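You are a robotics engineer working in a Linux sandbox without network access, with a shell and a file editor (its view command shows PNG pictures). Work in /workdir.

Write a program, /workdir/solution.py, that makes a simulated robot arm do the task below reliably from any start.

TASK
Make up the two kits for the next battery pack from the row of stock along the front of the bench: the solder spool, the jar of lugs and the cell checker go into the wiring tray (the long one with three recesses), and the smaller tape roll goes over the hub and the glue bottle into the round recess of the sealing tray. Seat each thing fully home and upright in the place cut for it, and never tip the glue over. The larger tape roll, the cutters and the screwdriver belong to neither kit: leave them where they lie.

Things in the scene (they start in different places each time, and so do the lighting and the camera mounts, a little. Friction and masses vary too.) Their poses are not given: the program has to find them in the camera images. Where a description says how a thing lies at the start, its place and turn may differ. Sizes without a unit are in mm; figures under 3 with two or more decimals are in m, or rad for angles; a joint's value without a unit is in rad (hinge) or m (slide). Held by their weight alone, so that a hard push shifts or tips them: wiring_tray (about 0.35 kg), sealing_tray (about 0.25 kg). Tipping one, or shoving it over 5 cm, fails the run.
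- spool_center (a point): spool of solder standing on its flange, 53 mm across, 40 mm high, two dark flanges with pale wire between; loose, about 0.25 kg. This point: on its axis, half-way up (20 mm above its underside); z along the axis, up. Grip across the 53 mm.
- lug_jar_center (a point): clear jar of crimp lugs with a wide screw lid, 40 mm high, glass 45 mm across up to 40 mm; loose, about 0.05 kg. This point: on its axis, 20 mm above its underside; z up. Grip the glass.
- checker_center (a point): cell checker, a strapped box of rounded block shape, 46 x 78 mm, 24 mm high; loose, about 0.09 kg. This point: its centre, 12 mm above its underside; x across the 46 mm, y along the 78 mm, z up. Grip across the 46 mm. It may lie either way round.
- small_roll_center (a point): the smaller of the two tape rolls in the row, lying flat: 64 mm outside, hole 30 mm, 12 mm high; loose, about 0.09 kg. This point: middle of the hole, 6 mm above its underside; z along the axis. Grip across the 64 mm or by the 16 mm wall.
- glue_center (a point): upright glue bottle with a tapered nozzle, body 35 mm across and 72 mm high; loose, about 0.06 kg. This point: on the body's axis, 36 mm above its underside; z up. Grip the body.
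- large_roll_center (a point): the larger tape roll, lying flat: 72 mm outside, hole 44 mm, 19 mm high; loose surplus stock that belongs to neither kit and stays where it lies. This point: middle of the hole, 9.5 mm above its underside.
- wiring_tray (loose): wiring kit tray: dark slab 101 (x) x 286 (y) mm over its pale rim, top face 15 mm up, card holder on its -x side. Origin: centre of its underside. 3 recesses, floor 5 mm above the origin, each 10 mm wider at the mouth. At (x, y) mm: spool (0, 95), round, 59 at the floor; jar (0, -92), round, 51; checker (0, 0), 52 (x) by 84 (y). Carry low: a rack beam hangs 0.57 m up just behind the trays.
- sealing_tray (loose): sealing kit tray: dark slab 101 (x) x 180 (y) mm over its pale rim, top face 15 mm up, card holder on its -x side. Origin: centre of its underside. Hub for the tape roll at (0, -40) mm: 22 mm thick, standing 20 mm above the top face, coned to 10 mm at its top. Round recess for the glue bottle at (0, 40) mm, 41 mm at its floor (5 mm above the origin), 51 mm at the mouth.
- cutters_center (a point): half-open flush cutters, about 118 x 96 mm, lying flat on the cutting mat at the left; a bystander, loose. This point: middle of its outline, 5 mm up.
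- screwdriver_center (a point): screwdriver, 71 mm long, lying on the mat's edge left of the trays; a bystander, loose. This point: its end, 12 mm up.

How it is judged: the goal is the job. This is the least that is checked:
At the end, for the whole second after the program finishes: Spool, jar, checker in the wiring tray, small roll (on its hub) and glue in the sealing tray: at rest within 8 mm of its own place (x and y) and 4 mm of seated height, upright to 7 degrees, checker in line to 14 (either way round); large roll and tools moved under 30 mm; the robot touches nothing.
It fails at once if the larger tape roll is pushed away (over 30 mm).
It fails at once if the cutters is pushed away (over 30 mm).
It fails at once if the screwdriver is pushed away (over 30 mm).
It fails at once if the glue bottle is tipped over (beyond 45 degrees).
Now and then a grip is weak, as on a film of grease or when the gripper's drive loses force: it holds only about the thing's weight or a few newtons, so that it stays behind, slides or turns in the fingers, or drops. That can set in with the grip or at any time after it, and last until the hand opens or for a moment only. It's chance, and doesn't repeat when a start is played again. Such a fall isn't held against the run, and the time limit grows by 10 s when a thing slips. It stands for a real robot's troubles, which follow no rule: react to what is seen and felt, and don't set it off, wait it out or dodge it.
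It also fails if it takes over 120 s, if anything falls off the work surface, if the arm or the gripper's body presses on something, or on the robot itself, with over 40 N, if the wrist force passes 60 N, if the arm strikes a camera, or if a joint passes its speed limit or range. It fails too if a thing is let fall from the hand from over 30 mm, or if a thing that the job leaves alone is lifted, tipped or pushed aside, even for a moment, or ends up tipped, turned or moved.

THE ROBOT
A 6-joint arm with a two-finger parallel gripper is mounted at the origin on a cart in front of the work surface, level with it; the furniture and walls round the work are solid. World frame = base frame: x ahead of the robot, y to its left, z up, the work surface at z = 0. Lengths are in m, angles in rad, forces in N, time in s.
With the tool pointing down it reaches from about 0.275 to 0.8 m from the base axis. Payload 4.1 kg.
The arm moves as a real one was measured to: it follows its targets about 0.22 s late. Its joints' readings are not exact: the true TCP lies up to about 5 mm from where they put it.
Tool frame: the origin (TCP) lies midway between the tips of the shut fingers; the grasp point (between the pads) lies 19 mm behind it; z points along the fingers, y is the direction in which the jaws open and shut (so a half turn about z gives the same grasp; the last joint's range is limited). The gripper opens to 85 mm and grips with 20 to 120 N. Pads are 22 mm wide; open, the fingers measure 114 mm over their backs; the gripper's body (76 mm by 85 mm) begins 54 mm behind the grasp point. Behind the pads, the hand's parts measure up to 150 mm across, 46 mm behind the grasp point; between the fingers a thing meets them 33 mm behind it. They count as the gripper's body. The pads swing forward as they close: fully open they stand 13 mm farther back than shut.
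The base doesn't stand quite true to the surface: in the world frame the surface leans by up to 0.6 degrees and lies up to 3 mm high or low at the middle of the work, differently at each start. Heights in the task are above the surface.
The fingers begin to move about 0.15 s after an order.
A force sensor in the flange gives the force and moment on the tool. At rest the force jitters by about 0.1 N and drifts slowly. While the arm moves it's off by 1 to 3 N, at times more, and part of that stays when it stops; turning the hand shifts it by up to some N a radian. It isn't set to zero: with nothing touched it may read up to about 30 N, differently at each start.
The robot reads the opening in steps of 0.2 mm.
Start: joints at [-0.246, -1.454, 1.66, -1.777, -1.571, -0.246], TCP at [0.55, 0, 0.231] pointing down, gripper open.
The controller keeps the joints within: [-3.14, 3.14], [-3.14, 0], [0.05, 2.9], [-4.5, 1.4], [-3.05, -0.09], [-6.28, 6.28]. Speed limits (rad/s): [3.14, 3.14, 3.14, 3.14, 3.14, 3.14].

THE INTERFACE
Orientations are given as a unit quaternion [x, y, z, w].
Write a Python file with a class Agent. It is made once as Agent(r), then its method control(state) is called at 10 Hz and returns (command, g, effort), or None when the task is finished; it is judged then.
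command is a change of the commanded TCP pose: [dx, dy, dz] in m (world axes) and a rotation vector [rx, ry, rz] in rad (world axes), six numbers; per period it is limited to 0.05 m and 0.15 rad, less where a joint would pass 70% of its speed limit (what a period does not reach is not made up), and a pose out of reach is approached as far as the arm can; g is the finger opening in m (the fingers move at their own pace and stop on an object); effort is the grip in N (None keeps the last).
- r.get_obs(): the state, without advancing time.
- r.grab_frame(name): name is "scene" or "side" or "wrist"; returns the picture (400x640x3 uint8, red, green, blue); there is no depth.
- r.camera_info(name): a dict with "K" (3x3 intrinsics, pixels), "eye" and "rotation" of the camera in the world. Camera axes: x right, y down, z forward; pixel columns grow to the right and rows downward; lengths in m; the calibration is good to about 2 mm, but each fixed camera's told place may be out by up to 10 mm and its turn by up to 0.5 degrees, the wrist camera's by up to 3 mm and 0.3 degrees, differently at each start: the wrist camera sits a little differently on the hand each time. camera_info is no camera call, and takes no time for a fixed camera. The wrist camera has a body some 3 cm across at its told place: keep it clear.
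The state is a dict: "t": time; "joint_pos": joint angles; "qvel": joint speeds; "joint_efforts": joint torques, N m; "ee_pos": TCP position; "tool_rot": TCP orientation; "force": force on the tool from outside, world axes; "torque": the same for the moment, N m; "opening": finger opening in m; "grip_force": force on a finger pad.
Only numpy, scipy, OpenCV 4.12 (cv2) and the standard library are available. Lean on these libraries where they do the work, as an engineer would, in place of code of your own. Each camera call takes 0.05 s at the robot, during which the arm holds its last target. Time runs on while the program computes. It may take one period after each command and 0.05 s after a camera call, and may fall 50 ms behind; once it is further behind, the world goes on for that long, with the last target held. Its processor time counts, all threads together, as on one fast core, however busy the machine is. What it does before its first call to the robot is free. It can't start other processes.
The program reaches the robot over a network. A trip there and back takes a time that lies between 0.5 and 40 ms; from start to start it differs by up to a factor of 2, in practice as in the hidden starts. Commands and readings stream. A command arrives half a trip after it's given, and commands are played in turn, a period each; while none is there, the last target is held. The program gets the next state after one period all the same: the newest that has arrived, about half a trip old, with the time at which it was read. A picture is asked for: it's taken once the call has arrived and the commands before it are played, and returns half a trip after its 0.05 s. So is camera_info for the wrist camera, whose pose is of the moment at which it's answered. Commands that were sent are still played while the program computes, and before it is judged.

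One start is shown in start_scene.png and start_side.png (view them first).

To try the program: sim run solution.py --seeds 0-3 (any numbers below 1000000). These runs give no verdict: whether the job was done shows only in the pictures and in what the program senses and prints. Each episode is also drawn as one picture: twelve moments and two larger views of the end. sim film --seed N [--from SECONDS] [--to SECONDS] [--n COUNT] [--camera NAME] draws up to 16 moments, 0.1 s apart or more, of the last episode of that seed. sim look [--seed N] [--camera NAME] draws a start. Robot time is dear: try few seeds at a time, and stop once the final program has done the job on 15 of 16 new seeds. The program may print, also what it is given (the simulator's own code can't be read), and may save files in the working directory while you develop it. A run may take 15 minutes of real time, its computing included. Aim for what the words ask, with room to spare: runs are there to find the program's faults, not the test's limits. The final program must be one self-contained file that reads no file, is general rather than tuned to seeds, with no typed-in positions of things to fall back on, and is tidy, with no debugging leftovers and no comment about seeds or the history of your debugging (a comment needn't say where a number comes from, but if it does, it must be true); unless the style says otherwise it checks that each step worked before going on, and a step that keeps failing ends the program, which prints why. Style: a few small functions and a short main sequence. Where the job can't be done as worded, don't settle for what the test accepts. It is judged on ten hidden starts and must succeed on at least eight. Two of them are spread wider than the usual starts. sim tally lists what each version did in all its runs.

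View /workdir/start_scene.png

View /workdir/start_side.png

```bash
cd /workdir; ls -la; sim --help; sim run --help; sim look --help; sim film --help; nproc; python3 -V
```

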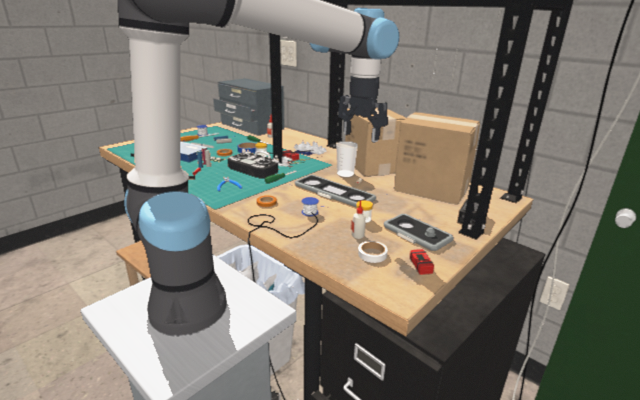

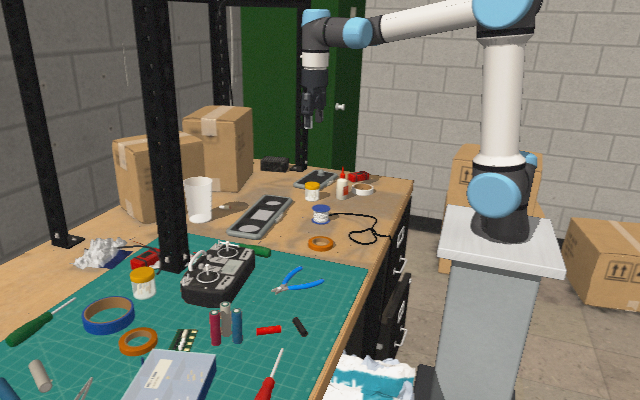

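```text
total 776
drwxr-xr-x  3 agent agent   4096 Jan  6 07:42 .
drwxr-xr-x 23 root  root    4096 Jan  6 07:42 ..
drwxr-xr-x  2 agent agent   4096 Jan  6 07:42 pics
-rw-r--r--  1 agent agent 350926 Jan  1  1970 start_scene.png
-rw-r--r--  1 agent agent 426557 Jan  1  1970 start_side.png
usage: sim [-h] {run,look,film,tally} ...

positional arguments:
  {run,look,film,tally}

options:
  -h, --help            show this help message and exit
usage: sim run [-h] [--seeds SEEDS] [--film] program

positional arguments:
  program

options:
  -h, --help     show this help message and exit
  --seeds SEEDS
  --film
usage: sim look [-h] [--seed SEED] [--camera CAMERA]

options:
  -h, --help       show this help message and exit
  --seed SEED
  --camera CAMERA
usage: sim film [-h] [--seed SEED] [--from START] [--to STOP] [--n N]
                [--camera CAMERA]

options:
  -h, --help       show this help message and exit
  --seed SEED
  --from START
  --to STOP
  --n N
  --camera CAMERA
4
Python 3.13.15
```

```bash
cd /workdir; sim look --seed 0 --camera wrist; for s in 1 2 3; do sim look --seed $s; done; ls pics; python3 -c "import cv2,scipy,matplotlib; print('ok')"
```

```text
picture: /workdir/pics/look_1.png
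picture: /workdir/pics/look_2.png
picture: /workdir/pics/look_3.png
picture: /workdir/pics/look_4.png
look_1.png
look_2.png
look_3.png
look_4.png
Traceback (most recent call last):
  File "<string>", line 1, in <module>
    import cv2,scipy,matplotlib; print('ok')
    ^^^^^^^^^^^^^^^^^^^^^^^^^^^
ModuleNotFoundError: No module named 'matplotlib'
```

View /workdir/pics/look_1.png

View /workdir/pics/look_2.png

View /workdir/pics/look_3.png

View /workdir/pics/look_4.png

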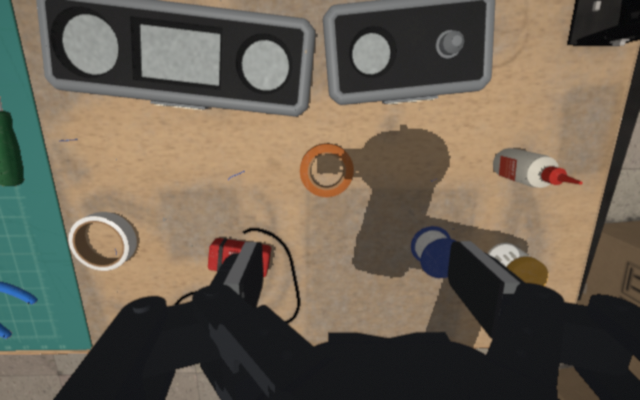

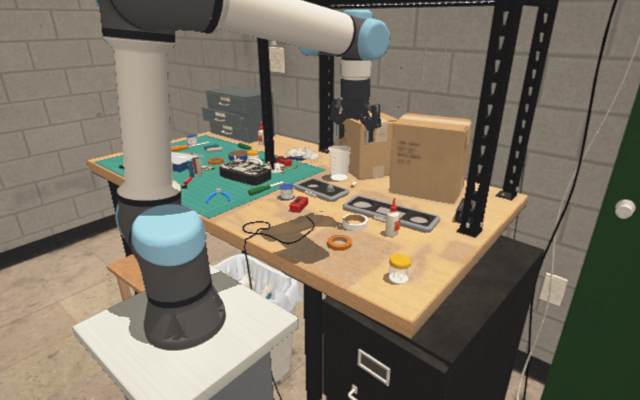

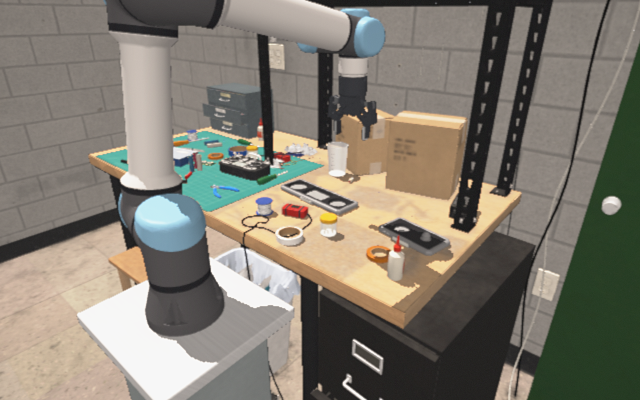

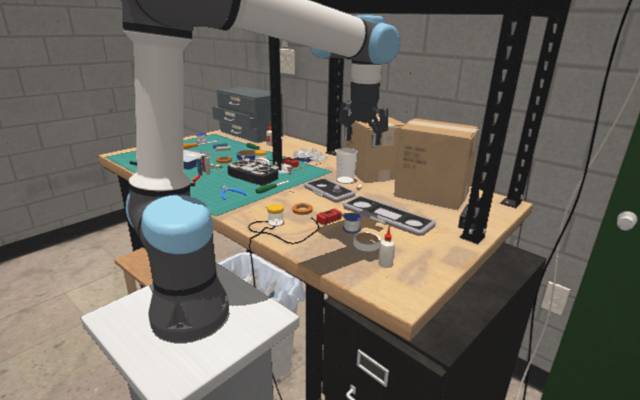

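```bash
cd /workdir; mkdir -p data; cat > probe.py <<'E'
import numpy as np, pickle, time
from scipy.spatial.transform import Rotation as R
np.set_printoptions(precision=4,suppress=True)
class Agent:
    def __init__(s,r):
        s.r=r; s.g=s.main(); s.st=None
    def control(s,st):
        s.st=st
        return next(s.g,None)
    def main(s):
        print(s.st); out=[]
        for n in('scene','side','wrist'):
            i=s.r.camera_info(n); print(n,i)
            out.append((n,s.r.grab_frame(n),i,s.st))
        Rt=R.from_quat(s.st['tool_rot']).as_matrix()
        print(Rt, Rt.T@(np.array(i['eye'])-s.st['ee_pos']))
        p=np.array(s.st['ee_pos'])
        for tgt in([.52,.12,.27],[.52,-.05,.27],[.52,-.22,.27]):
            d=np.array(tgt)-p; p=np.array(tgt)
            for k in range(8):
                yield np.r_[d/8,0,0,0],.085,None
                print(s.st['t'],s.st['ee_pos'],s.st['force'])
            for k in range(7):
                yield np.zeros(6),.085,None
                print(s.st['t'],s.st['ee_pos'],s.st['force'])
            out.append(('wrist',s.r.grab_frame('wrist'),s.r.camera_info('wrist'),s.st))
        pickle.dump(out,open('data/p%d.pkl'%time.time_ns(),'wb'))
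E
sim run probe.py --seeds 0; ls data
```

```text
seed 0: ran (6.51 s)
  peaks (forces smoothed over 0.04 s; joint_speed as a share of its limit): {'wrist_N': 1.09, 'joint_speed': 0.13}
  printed:
    {'t': 0.0, 'joint_pos': array([-0.2461, -1.4535,  1.66  , -1.7773, -1.5708, -0.2461]), 'qvel': array([ 0.0005, -0.0005, -0.0021,  0.0002, -0.0013, -0.0003]), 'joint_efforts': array([ -0.1695, -27.9867, -22.6644,  -2.5244,  -0.0149,   0.0041]), 'ee_pos': array([0.55  , 0.    , 0.2313]), 'tool_rot': array([ 1.,  0., -0.,  0.]), 'force': array([  5.2387,   9.6022, -16.0539]), 'torque': array([ 0.1802, -0.1384, -0.0229]), 'grip_force': 0.0, 'opening': 0.0855}
    scene {'K': array([[397.222 ,   0.    , 322.9569],
           [  0.    , 397.222 , 197.2824],
           [  0.    ,   0.    ,   1.    ]]), 'eye': array([-0.3089, -0.6245,  0.5343]), 'rotation': array([ 0.7537, -0.3663,  0.2182, -0.5001])}
    side {'K': array([[455.5519,   0.    , 310.8013],
           [  0.    , 455.5519, 196.5001],
           [  0.    ,   0.    ,   1.    ]]), 'eye': array([0.1127, 1.2458, 0.5604]), 'rotation': array([-0.1316,  0.8208, -0.5475,  0.0957])}
    wrist {'K': array([[308.5093,   0.    , 315.3228],
           [  0.    , 308.5093, 190.9821],
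           [  0.    ,   0.    ,   1.    ]]), 'eye': array([0.6151, 0.0176, 0.3733]), 'rotation': array([ 0.7012, -0.7007, -0.0926,  0.0932])}
    [[ 1.  0. -0.]
     [ 0. -1. -0.]
     [-0.  0. -1.]] [ 0.0651 -0.0175 -0.142 ]
    0.3917 [0.55   0.0001 0.2313] [  5.2612   9.2463 -16.0175]
    0.4917 [0.5492 0.0032 0.2322] [  5.3359   8.9997 -16.7292]
    0.5917 [0.547  0.0122 0.2351] [  4.4393   9.4667 -17.675 ]
    0.6917 [0.5441 0.0246 0.2392] [  4.1104   9.7468 -16.5599]
    0.7917 [0.5407 0.0386 0.2437] [  4.7159  10.0518 -16.7702]
    0.8917 [0.5371 0.0531 0.2484] [  4.7739   9.1045 -17.6504]
    0.9917 [0.5334 0.068  0.2532] [  5.5026   9.9639 -16.9128]
    1.0917 [0.5297 0.0829 0.258 ] [  4.8833   9.3868 -16.3881]
    1.1917 [0.526  0.0978 0.2628] [  5.336   10.0481 -16.4927]
    1.2917 [0.523  0.1096 0.2667] [  3.9574   9.6525 -15.819 ]
    1.3917 [0.5213 0.1156 0.2686] [  4.8768  10.6088 -17.1051]
    1.4917 [0.5205 0.1182 0.2694] [  5.3163   9.8244 -16.5495]
    1.5917 [0.5202 0.1193 0.2698] [  5.0139   9.8459 -16.222 ]
    1.6917 [0.5201 0.1197 0.2699] [  5.2929   9.8097 -16.7709]
    1.7917 [0.52   0.1199 0.27  ] [  5.4044  10.0038 -16.8204]
    2.025 [0.52   0.1199 0.27  ] [  5.6057  10.532  -16.933 ]
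    2.125 [0.5201 0.1154 0.27  ] [  4.2995  11.3106 -16.9556]
    2.225 [0.5202 0.1027 0.27  ] [  4.035   10.3921 -16.1326]
    2.325 [0.5204 0.0852 0.27  ] [  5.1574  10.8537 -16.1059]
    2.425 [0.5206 0.0654 0.2701] [  4.9916  10.2867 -16.7866]
    2.525 [0.5207 0.0448 0.27  ] [  4.0867   9.8904 -15.9848]
    2.625 [0.5207 0.0238 0.27  ] [  5.0629   9.662  -16.6512]
    2.725 [0.5207 0.0027 0.27  ] [  5.4182  10.5543 -17.5995]
    2.825 [ 0.5207 -0.0184  0.27  ] [  4.7692   9.8942 -15.6966]
    2.925 [ 0.5206 -0.0352  0.27  ] [  6.0854   8.937  -16.7283]
    3.025 [ 0.5203 -0.0437  0.27  ] [  5.1226   8.9351 -16.1027]
    3.125 [ 0.5201 -0.0474  0.27  ] [  5.4302   9.8049 -16.959 ]
    3.225 [ 0.5201 -0.049   0.27  ] [  5.2368   9.3992 -16.1253]
    3.325 [ 0.52   -0.0496  0.27  ] [  5.1787   9.7669 -16.2285]
    3.425 [ 0.52   -0.0498  0.27  ] [  4.896    9.8197 -16.2171]
    3.6583 [ 0.52 -0.05  0.27] [  4.6939  10.4547 -16.3412]
    3.7583 [ 0.5201 -0.0545  0.2701] [  5.1811  11.2256 -15.9967]
    3.8583 [ 0.5203 -0.0672  0.2701] [  4.9991  10.5391 -16.2314]
    3.9583 [ 0.5205 -0.0847  0.2701] [  4.6338  10.9698 -16.4088]
    4.0583 [ 0.5206 -0.1044  0.27  ] [  5.106   10.2171 -15.2132]
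    4.1583 [ 0.5207 -0.125   0.2701] [  5.1763   8.6755 -16.7267]
    4.2583 [ 0.5207 -0.146   0.2701] [  5.629    9.0412 -15.8941]
    4.3583 [ 0.5207 -0.1671  0.2701] [  4.7768   9.9333 -17.2305]
    4.4583 [ 0.5207 -0.1883  0.2701] [  6.0474  10.0578 -16.493 ]
    4.5583 [ 0.5205 -0.2051  0.27  ] [  5.5207  10.0212 -17.177 ]
    4.6583 [ 0.5202 -0.2137  0.27  ] [  4.9569   9.1276 -16.5802]
    4.7583 [ 0.5201 -0.2174  0.2699] [  5.092    9.5341 -16.6767]
    4.8583 [ 0.52  -0.219  0.27 ] [  4.9503   9.6974 -16.6383]
    4.9583 [ 0.52   -0.2196  0.27  ] [  4.8009  10.2372 -16.6952]
    5.0583 [ 0.52   -0.2198  0.27  ] [  4.8765  10.0751 -16.8093]
seed 0 drawn, picture: /workdir/pics/film_1_0.png
1 run
p1799221544797938096.pkl
```

```bash
cd /workdir; cat > show.py <<'E'
import pickle,sys,cv2,numpy as np
o=pickle.load(open(sys.argv[1],'rb'))
ims=[x[1][:,:,::-1] for x in o if x[0]=='wrist']
while len(ims)%2: ims.append(ims[0]*0)
m=np.vstack([np.hstack(ims[i:i+2]) for i in range(0,len(ims),2)])
cv2.imwrite('m.png',cv2.resize(m,None,fx=1.5,fy=1.5,interpolation=cv2.INTER_CUBIC))
E
python3 show.py data/p*.pkl
```

View /workdir/m.png

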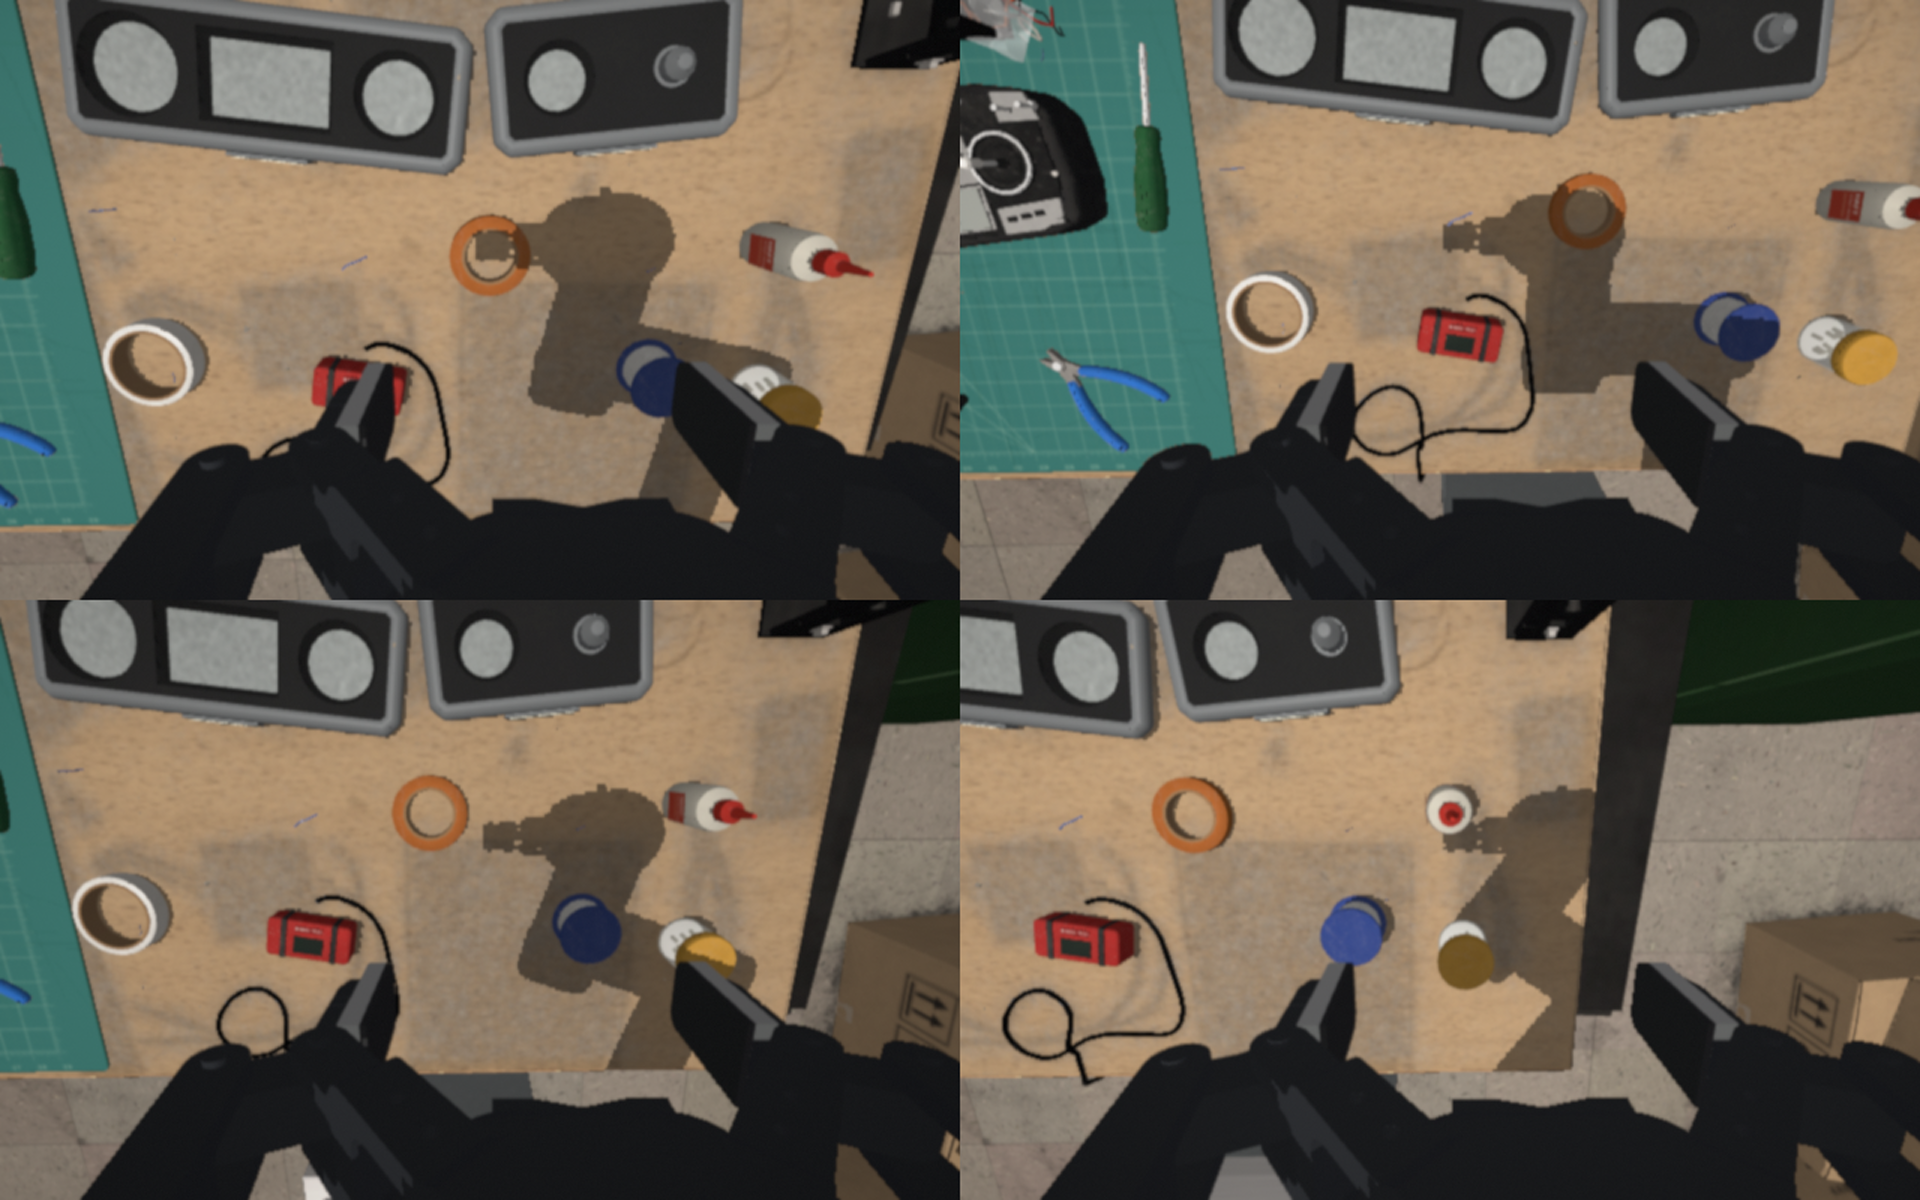

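```bash
cd /workdir; for s in 1 2 3 4 5 6 7 8 9 10 11 12; do sim look --seed $s --camera wrist; done >/dev/null; python3 -c "
import cv2,numpy as np
ims=[cv2.imread(f'pics/look_{i}.png') for i in range(5,17)]
cv2.imwrite('m.png',np.vstack([np.hstack(ims[i:i+3]) for i in range(0,12,3)]))"
```

View /workdir/m.png

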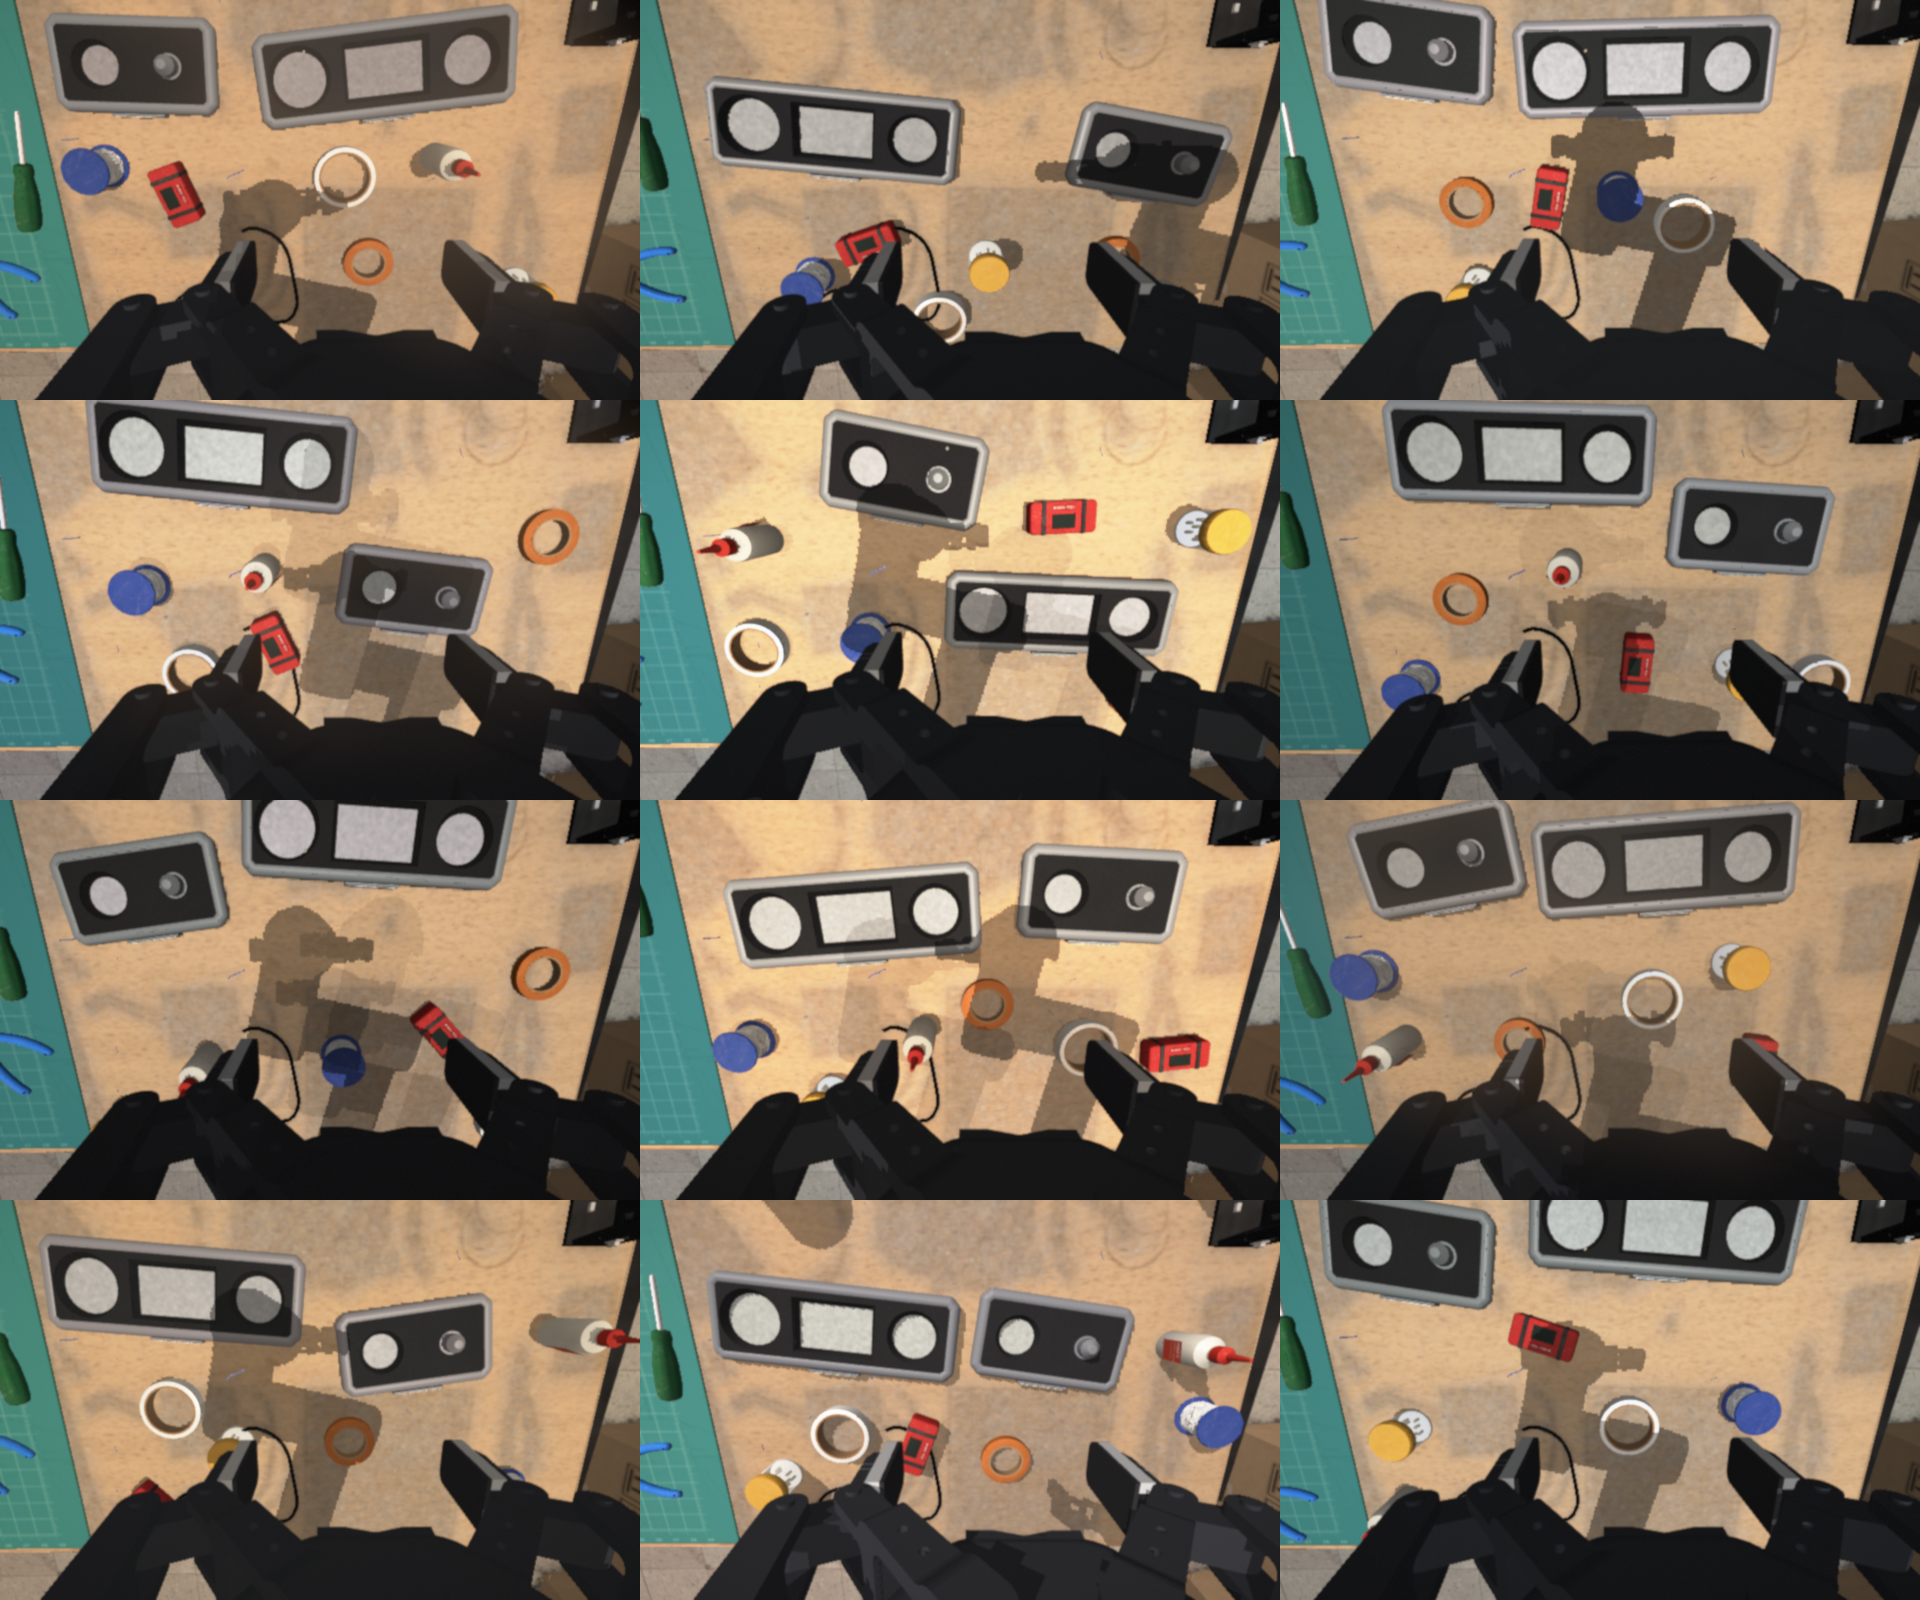

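```bash
cd /workdir; cat > tri.py <<'E'
import pickle,glob,numpy as np,cv2
from scipy.spatial.transform import Rotation as R
np.set_printoptions(precision=4,suppress=True)
o=pickle.load(open(sorted(glob.glob('data/p*.pkl'))[0],'rb'))
def ray(k,uv):
    i=o[k][2]; d=R.from_quat(i['rotation']).apply(np.linalg.inv(i['K'])@[*uv,1]); return i['eye'],d/np.linalg.norm(d)
def tri(*obs):
    A=0;b=0
    for k,uv in obs:
        e,d=ray(k,uv);M=np.eye(3)-np.outer(d,d);A=A+M;b=b+M@e
    return np.linalg.solve(A,b)
def pl(k,uv,z):
    e,d=ray(k,uv);return e+d*(z-e[2])/d[2]
def m(x,y): return 2+(x>=960)+2*(y>=600),((x%960)/1.5,(y%600)/1.5)
if __name__=='__main__':
  for x in o[2:]:
    Rt=R.from_quat(x[3]['tool_rot']); print(Rt.inv().apply(x[2]['eye']-x[3]['ee_pos']),(Rt.inv()*R.from_quat(x[2]['rotation'])).as_rotvec())
  print('tip',tri(m(872,273),m(755,816),m(1452,815)))
  print('lid',tri(m(1864,358),m(1465,961)))
  print('spool',tri(m(1748,332),m(590,933),m(1351,934)))
  print('roll',tri(m(490,255),m(1587,211),m(430,812),m(1191,815)))
  print('hub',tri(m(680,63),m(1783,27),m(594,628),m(1325,629)))
  print('rec',tri(m(557,80),m(1660,46),m(486,648),m(1231,650)))
  print('post',tri(m(852,67),m(759,636),m(1507,638)),pl(*m(1570,638),0))
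  print('corner',pl(*m(1573,1068),0),pl(*m(1608,620),0),pl(*m(1237,470),0),pl(*m(1165,20),0))
  for k in(0,1): cv2.imwrite(f'f{k}.png',cv2.resize(o[k][1][:,:,::-1],None,fx=2,fy=2,interpolation=cv2.INTER_CUBIC))
E
python3 tri.py; python3 -c "
import cv2,numpy as np
cv2.imwrite('m.png',np.vstack([cv2.imread('f0.png'),cv2.imread('f1.png')]))"
```

View /workdir/m.png

```text
[ 0.0651 -0.0175 -0.142 ] [-0.2074 -0.2062  1.5602]
[ 0.0651 -0.0176 -0.142 ] [-0.2074 -0.2063  1.5602]
[ 0.0651 -0.0174 -0.142 ] [-0.2074 -0.2063  1.5602]
[ 0.0651 -0.0174 -0.142 ] [-0.2074 -0.2062  1.5602]
tip [ 0.5519 -0.215   0.1112]
lid [ 0.4227 -0.23    0.0481]
spool [ 0.4436 -0.1327  0.0401]
roll [0.543  0.0045 0.0121]
hub [ 0.6806 -0.1225  0.0308]
rec [ 0.6721 -0.0428  0.0092]
post [ 0.6821 -0.262   0.0016] [ 0.6814 -0.313   0.    ]
corner [ 0.2801 -0.3473  0.    ] [ 0.6944 -0.3423  0.    ] [0.2777 0.3393 0.    ] [0.6941 0.3511 0.    ]
```

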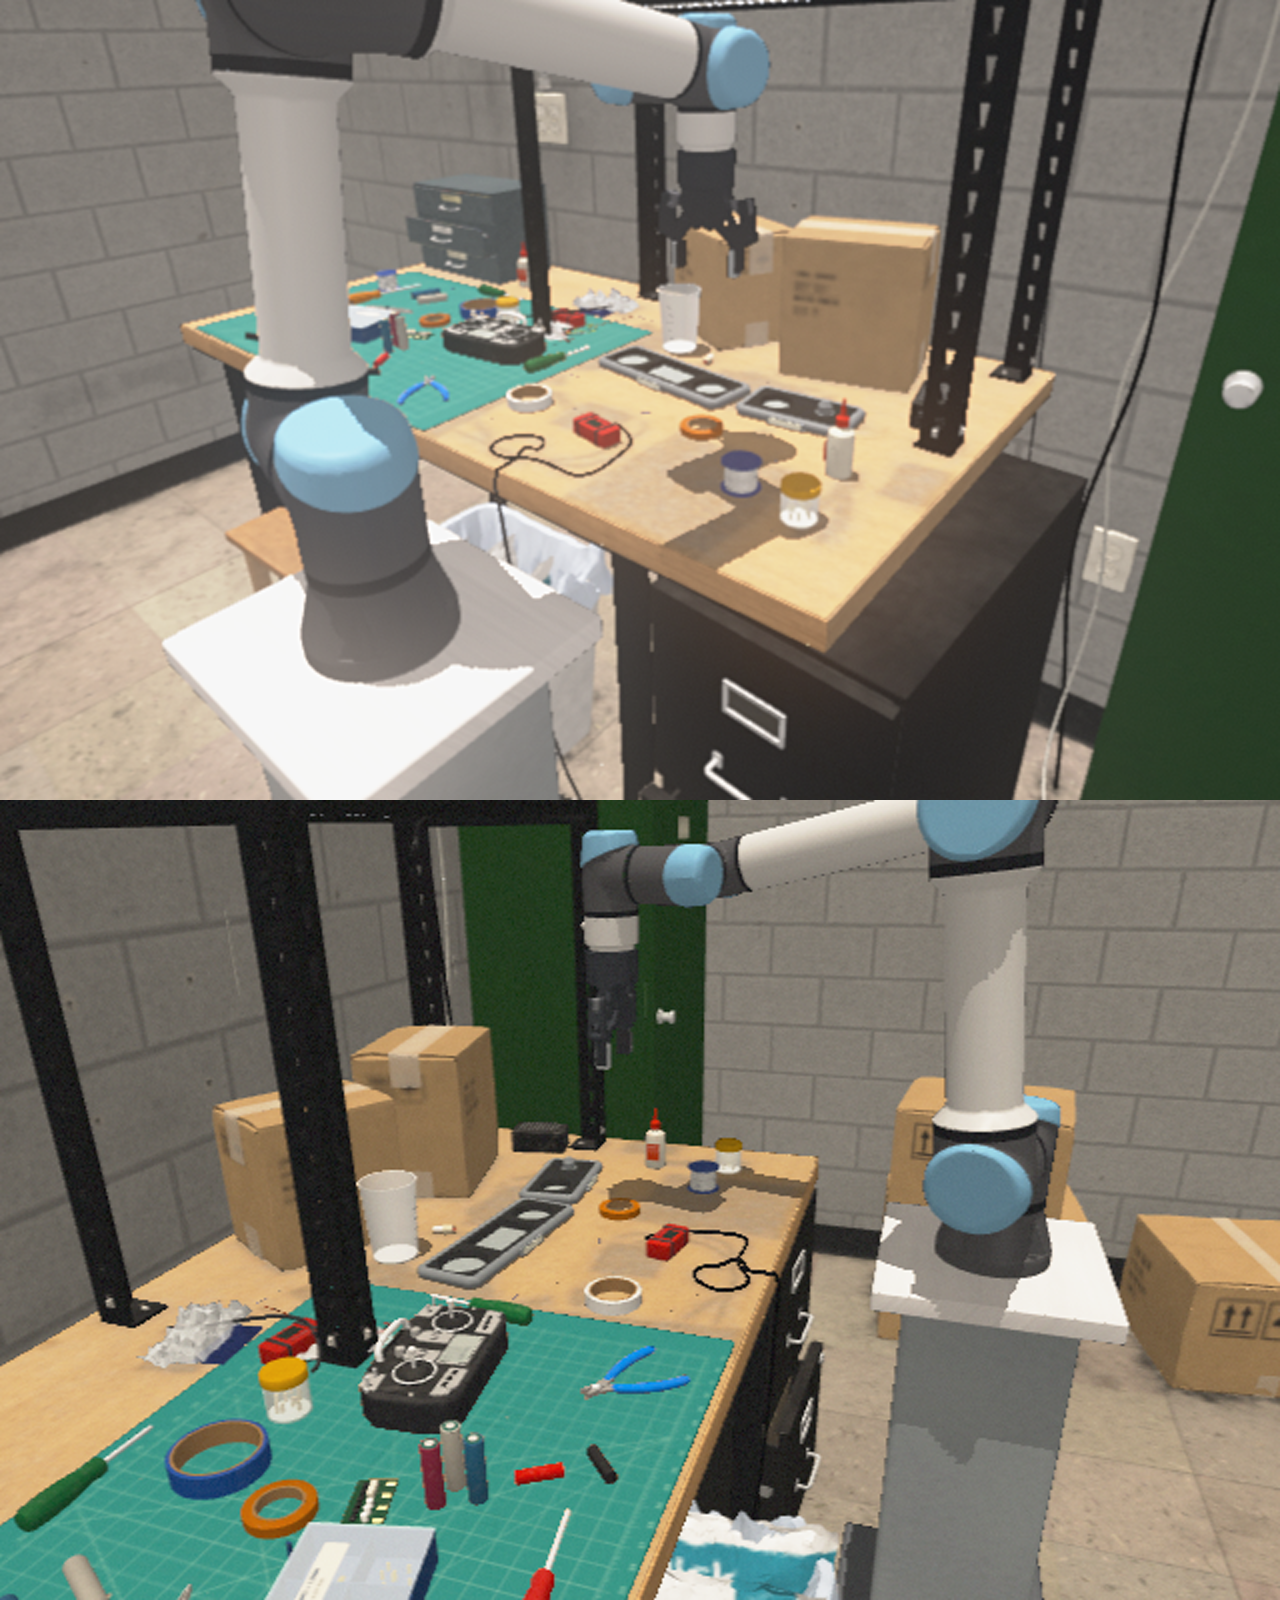

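```bash
cd /workdir; cat > probe2.py <<'E'
import numpy as np, pickle, time
from scipy.spatial.transform import Rotation as R
np.set_printoptions(precision=4,suppress=True)
class Agent:
    def __init__(s,r):
        s.r=r; s.gen=s.main(); s.st=None; s.g=.085; s.out=[]; s.e=40
    def control(s,st):
        s.st=st
        return next(s.gen,None)
    def step(s,d=np.zeros(4)):
        s.p=s.p+d
        yield np.r_[d[:3],0,0,d[3]],s.g,s.e
    def move(s,*goal,v=.25):
        d=np.array(goal)-s.p
        n=int(max(np.linalg.norm(d[:3])/v,abs(d[3])/1.)*15)+3
        t=np.linspace(0,1,n+1);
        for a in np.diff(t*t*(3-2*t)): yield from s.step(d*a)
        for k in range(5): yield from s.step()
    def snap(s): s.out.append(('wrist',s.r.grab_frame('wrist'),s.r.camera_info('wrist'),s.st))
    def log(s,n):
        for k in range(n):
            yield from s.step(); s.pr()
    def pr(s): print('%.2f cmd %.4f'%(s.st['t'],s.p[2]),s.st['ee_pos'],s.st['force'].round(1),'%.4f %.1f'%(s.st['opening'],s.st['grip_force']))
    def main(s):
        s.p=np.r_[s.st['ee_pos'],0]
        yield from s.move(.61,.13,.14,0); s.snap()
        yield from s.move(.61,-.08,.14,0); s.snap()
        yield from s.move(.48,-.05,.14,0)
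        s.g=.075
        yield from s.move(.48,-.05,.005,0)
        f0=s.st['force'][2]
        while s.st['force'][2]-f0<4 and s.p[2]>-.02:
            yield from s.step(np.array([0,0,-.001,0])); s.pr()
        yield from s.log(6)
        s.g=.085
        yield from s.move(.48,-.05,.12,0)
        for n,x,y,z,yaw in[('roll',.543,.0045,0,0),('chk',.44,.115,.005,1.45),('spool',.4436,-.1327,.015,1.),('jar',.4227,-.23,.015,1.),('glue',.552,-.215,.05,0)]:
            print(n)
            yield from s.move(x,y,.13,yaw); s.snap()
            if n=='chk':
                from tri import pl,m
                c=pl(*m(310,937),.024); x,y=c[:2]; print(c)
            yield from s.move(x,y,z+.06,yaw); s.snap()
            f0=s.st['force'][2]
            while s.st['force'][2]-f0<5 and s.p[2]>z: yield from s.step(np.array([0,0,-.003,0]))
            yield from s.log(3)
            s.g=0; yield from s.log(11)
            s.snap(); z=s.p[2]
            yield from s.move(x,y,z+.025,yaw); s.snap(); s.pr()
            yield from s.move(x,y,z+.001,yaw); 
            s.g=.085; yield from s.log(6)
            yield from s.move(x,y,.13,yaw)
        pickle.dump(s.out,open('data/q.pkl','wb'))
E
cat > tri.py.tmp <<'E'
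E
rm tri.py.tmp; python3 -c "
from tri import *
print(pl(*m(310,937),.024),pl(*m(268,929),.024),pl(*m(353,940),.024))"
```

```text
[0.4336 0.113  0.024 ] [0.4411 0.1497 0.024 ] [0.4307 0.0748 0.024 ]
```

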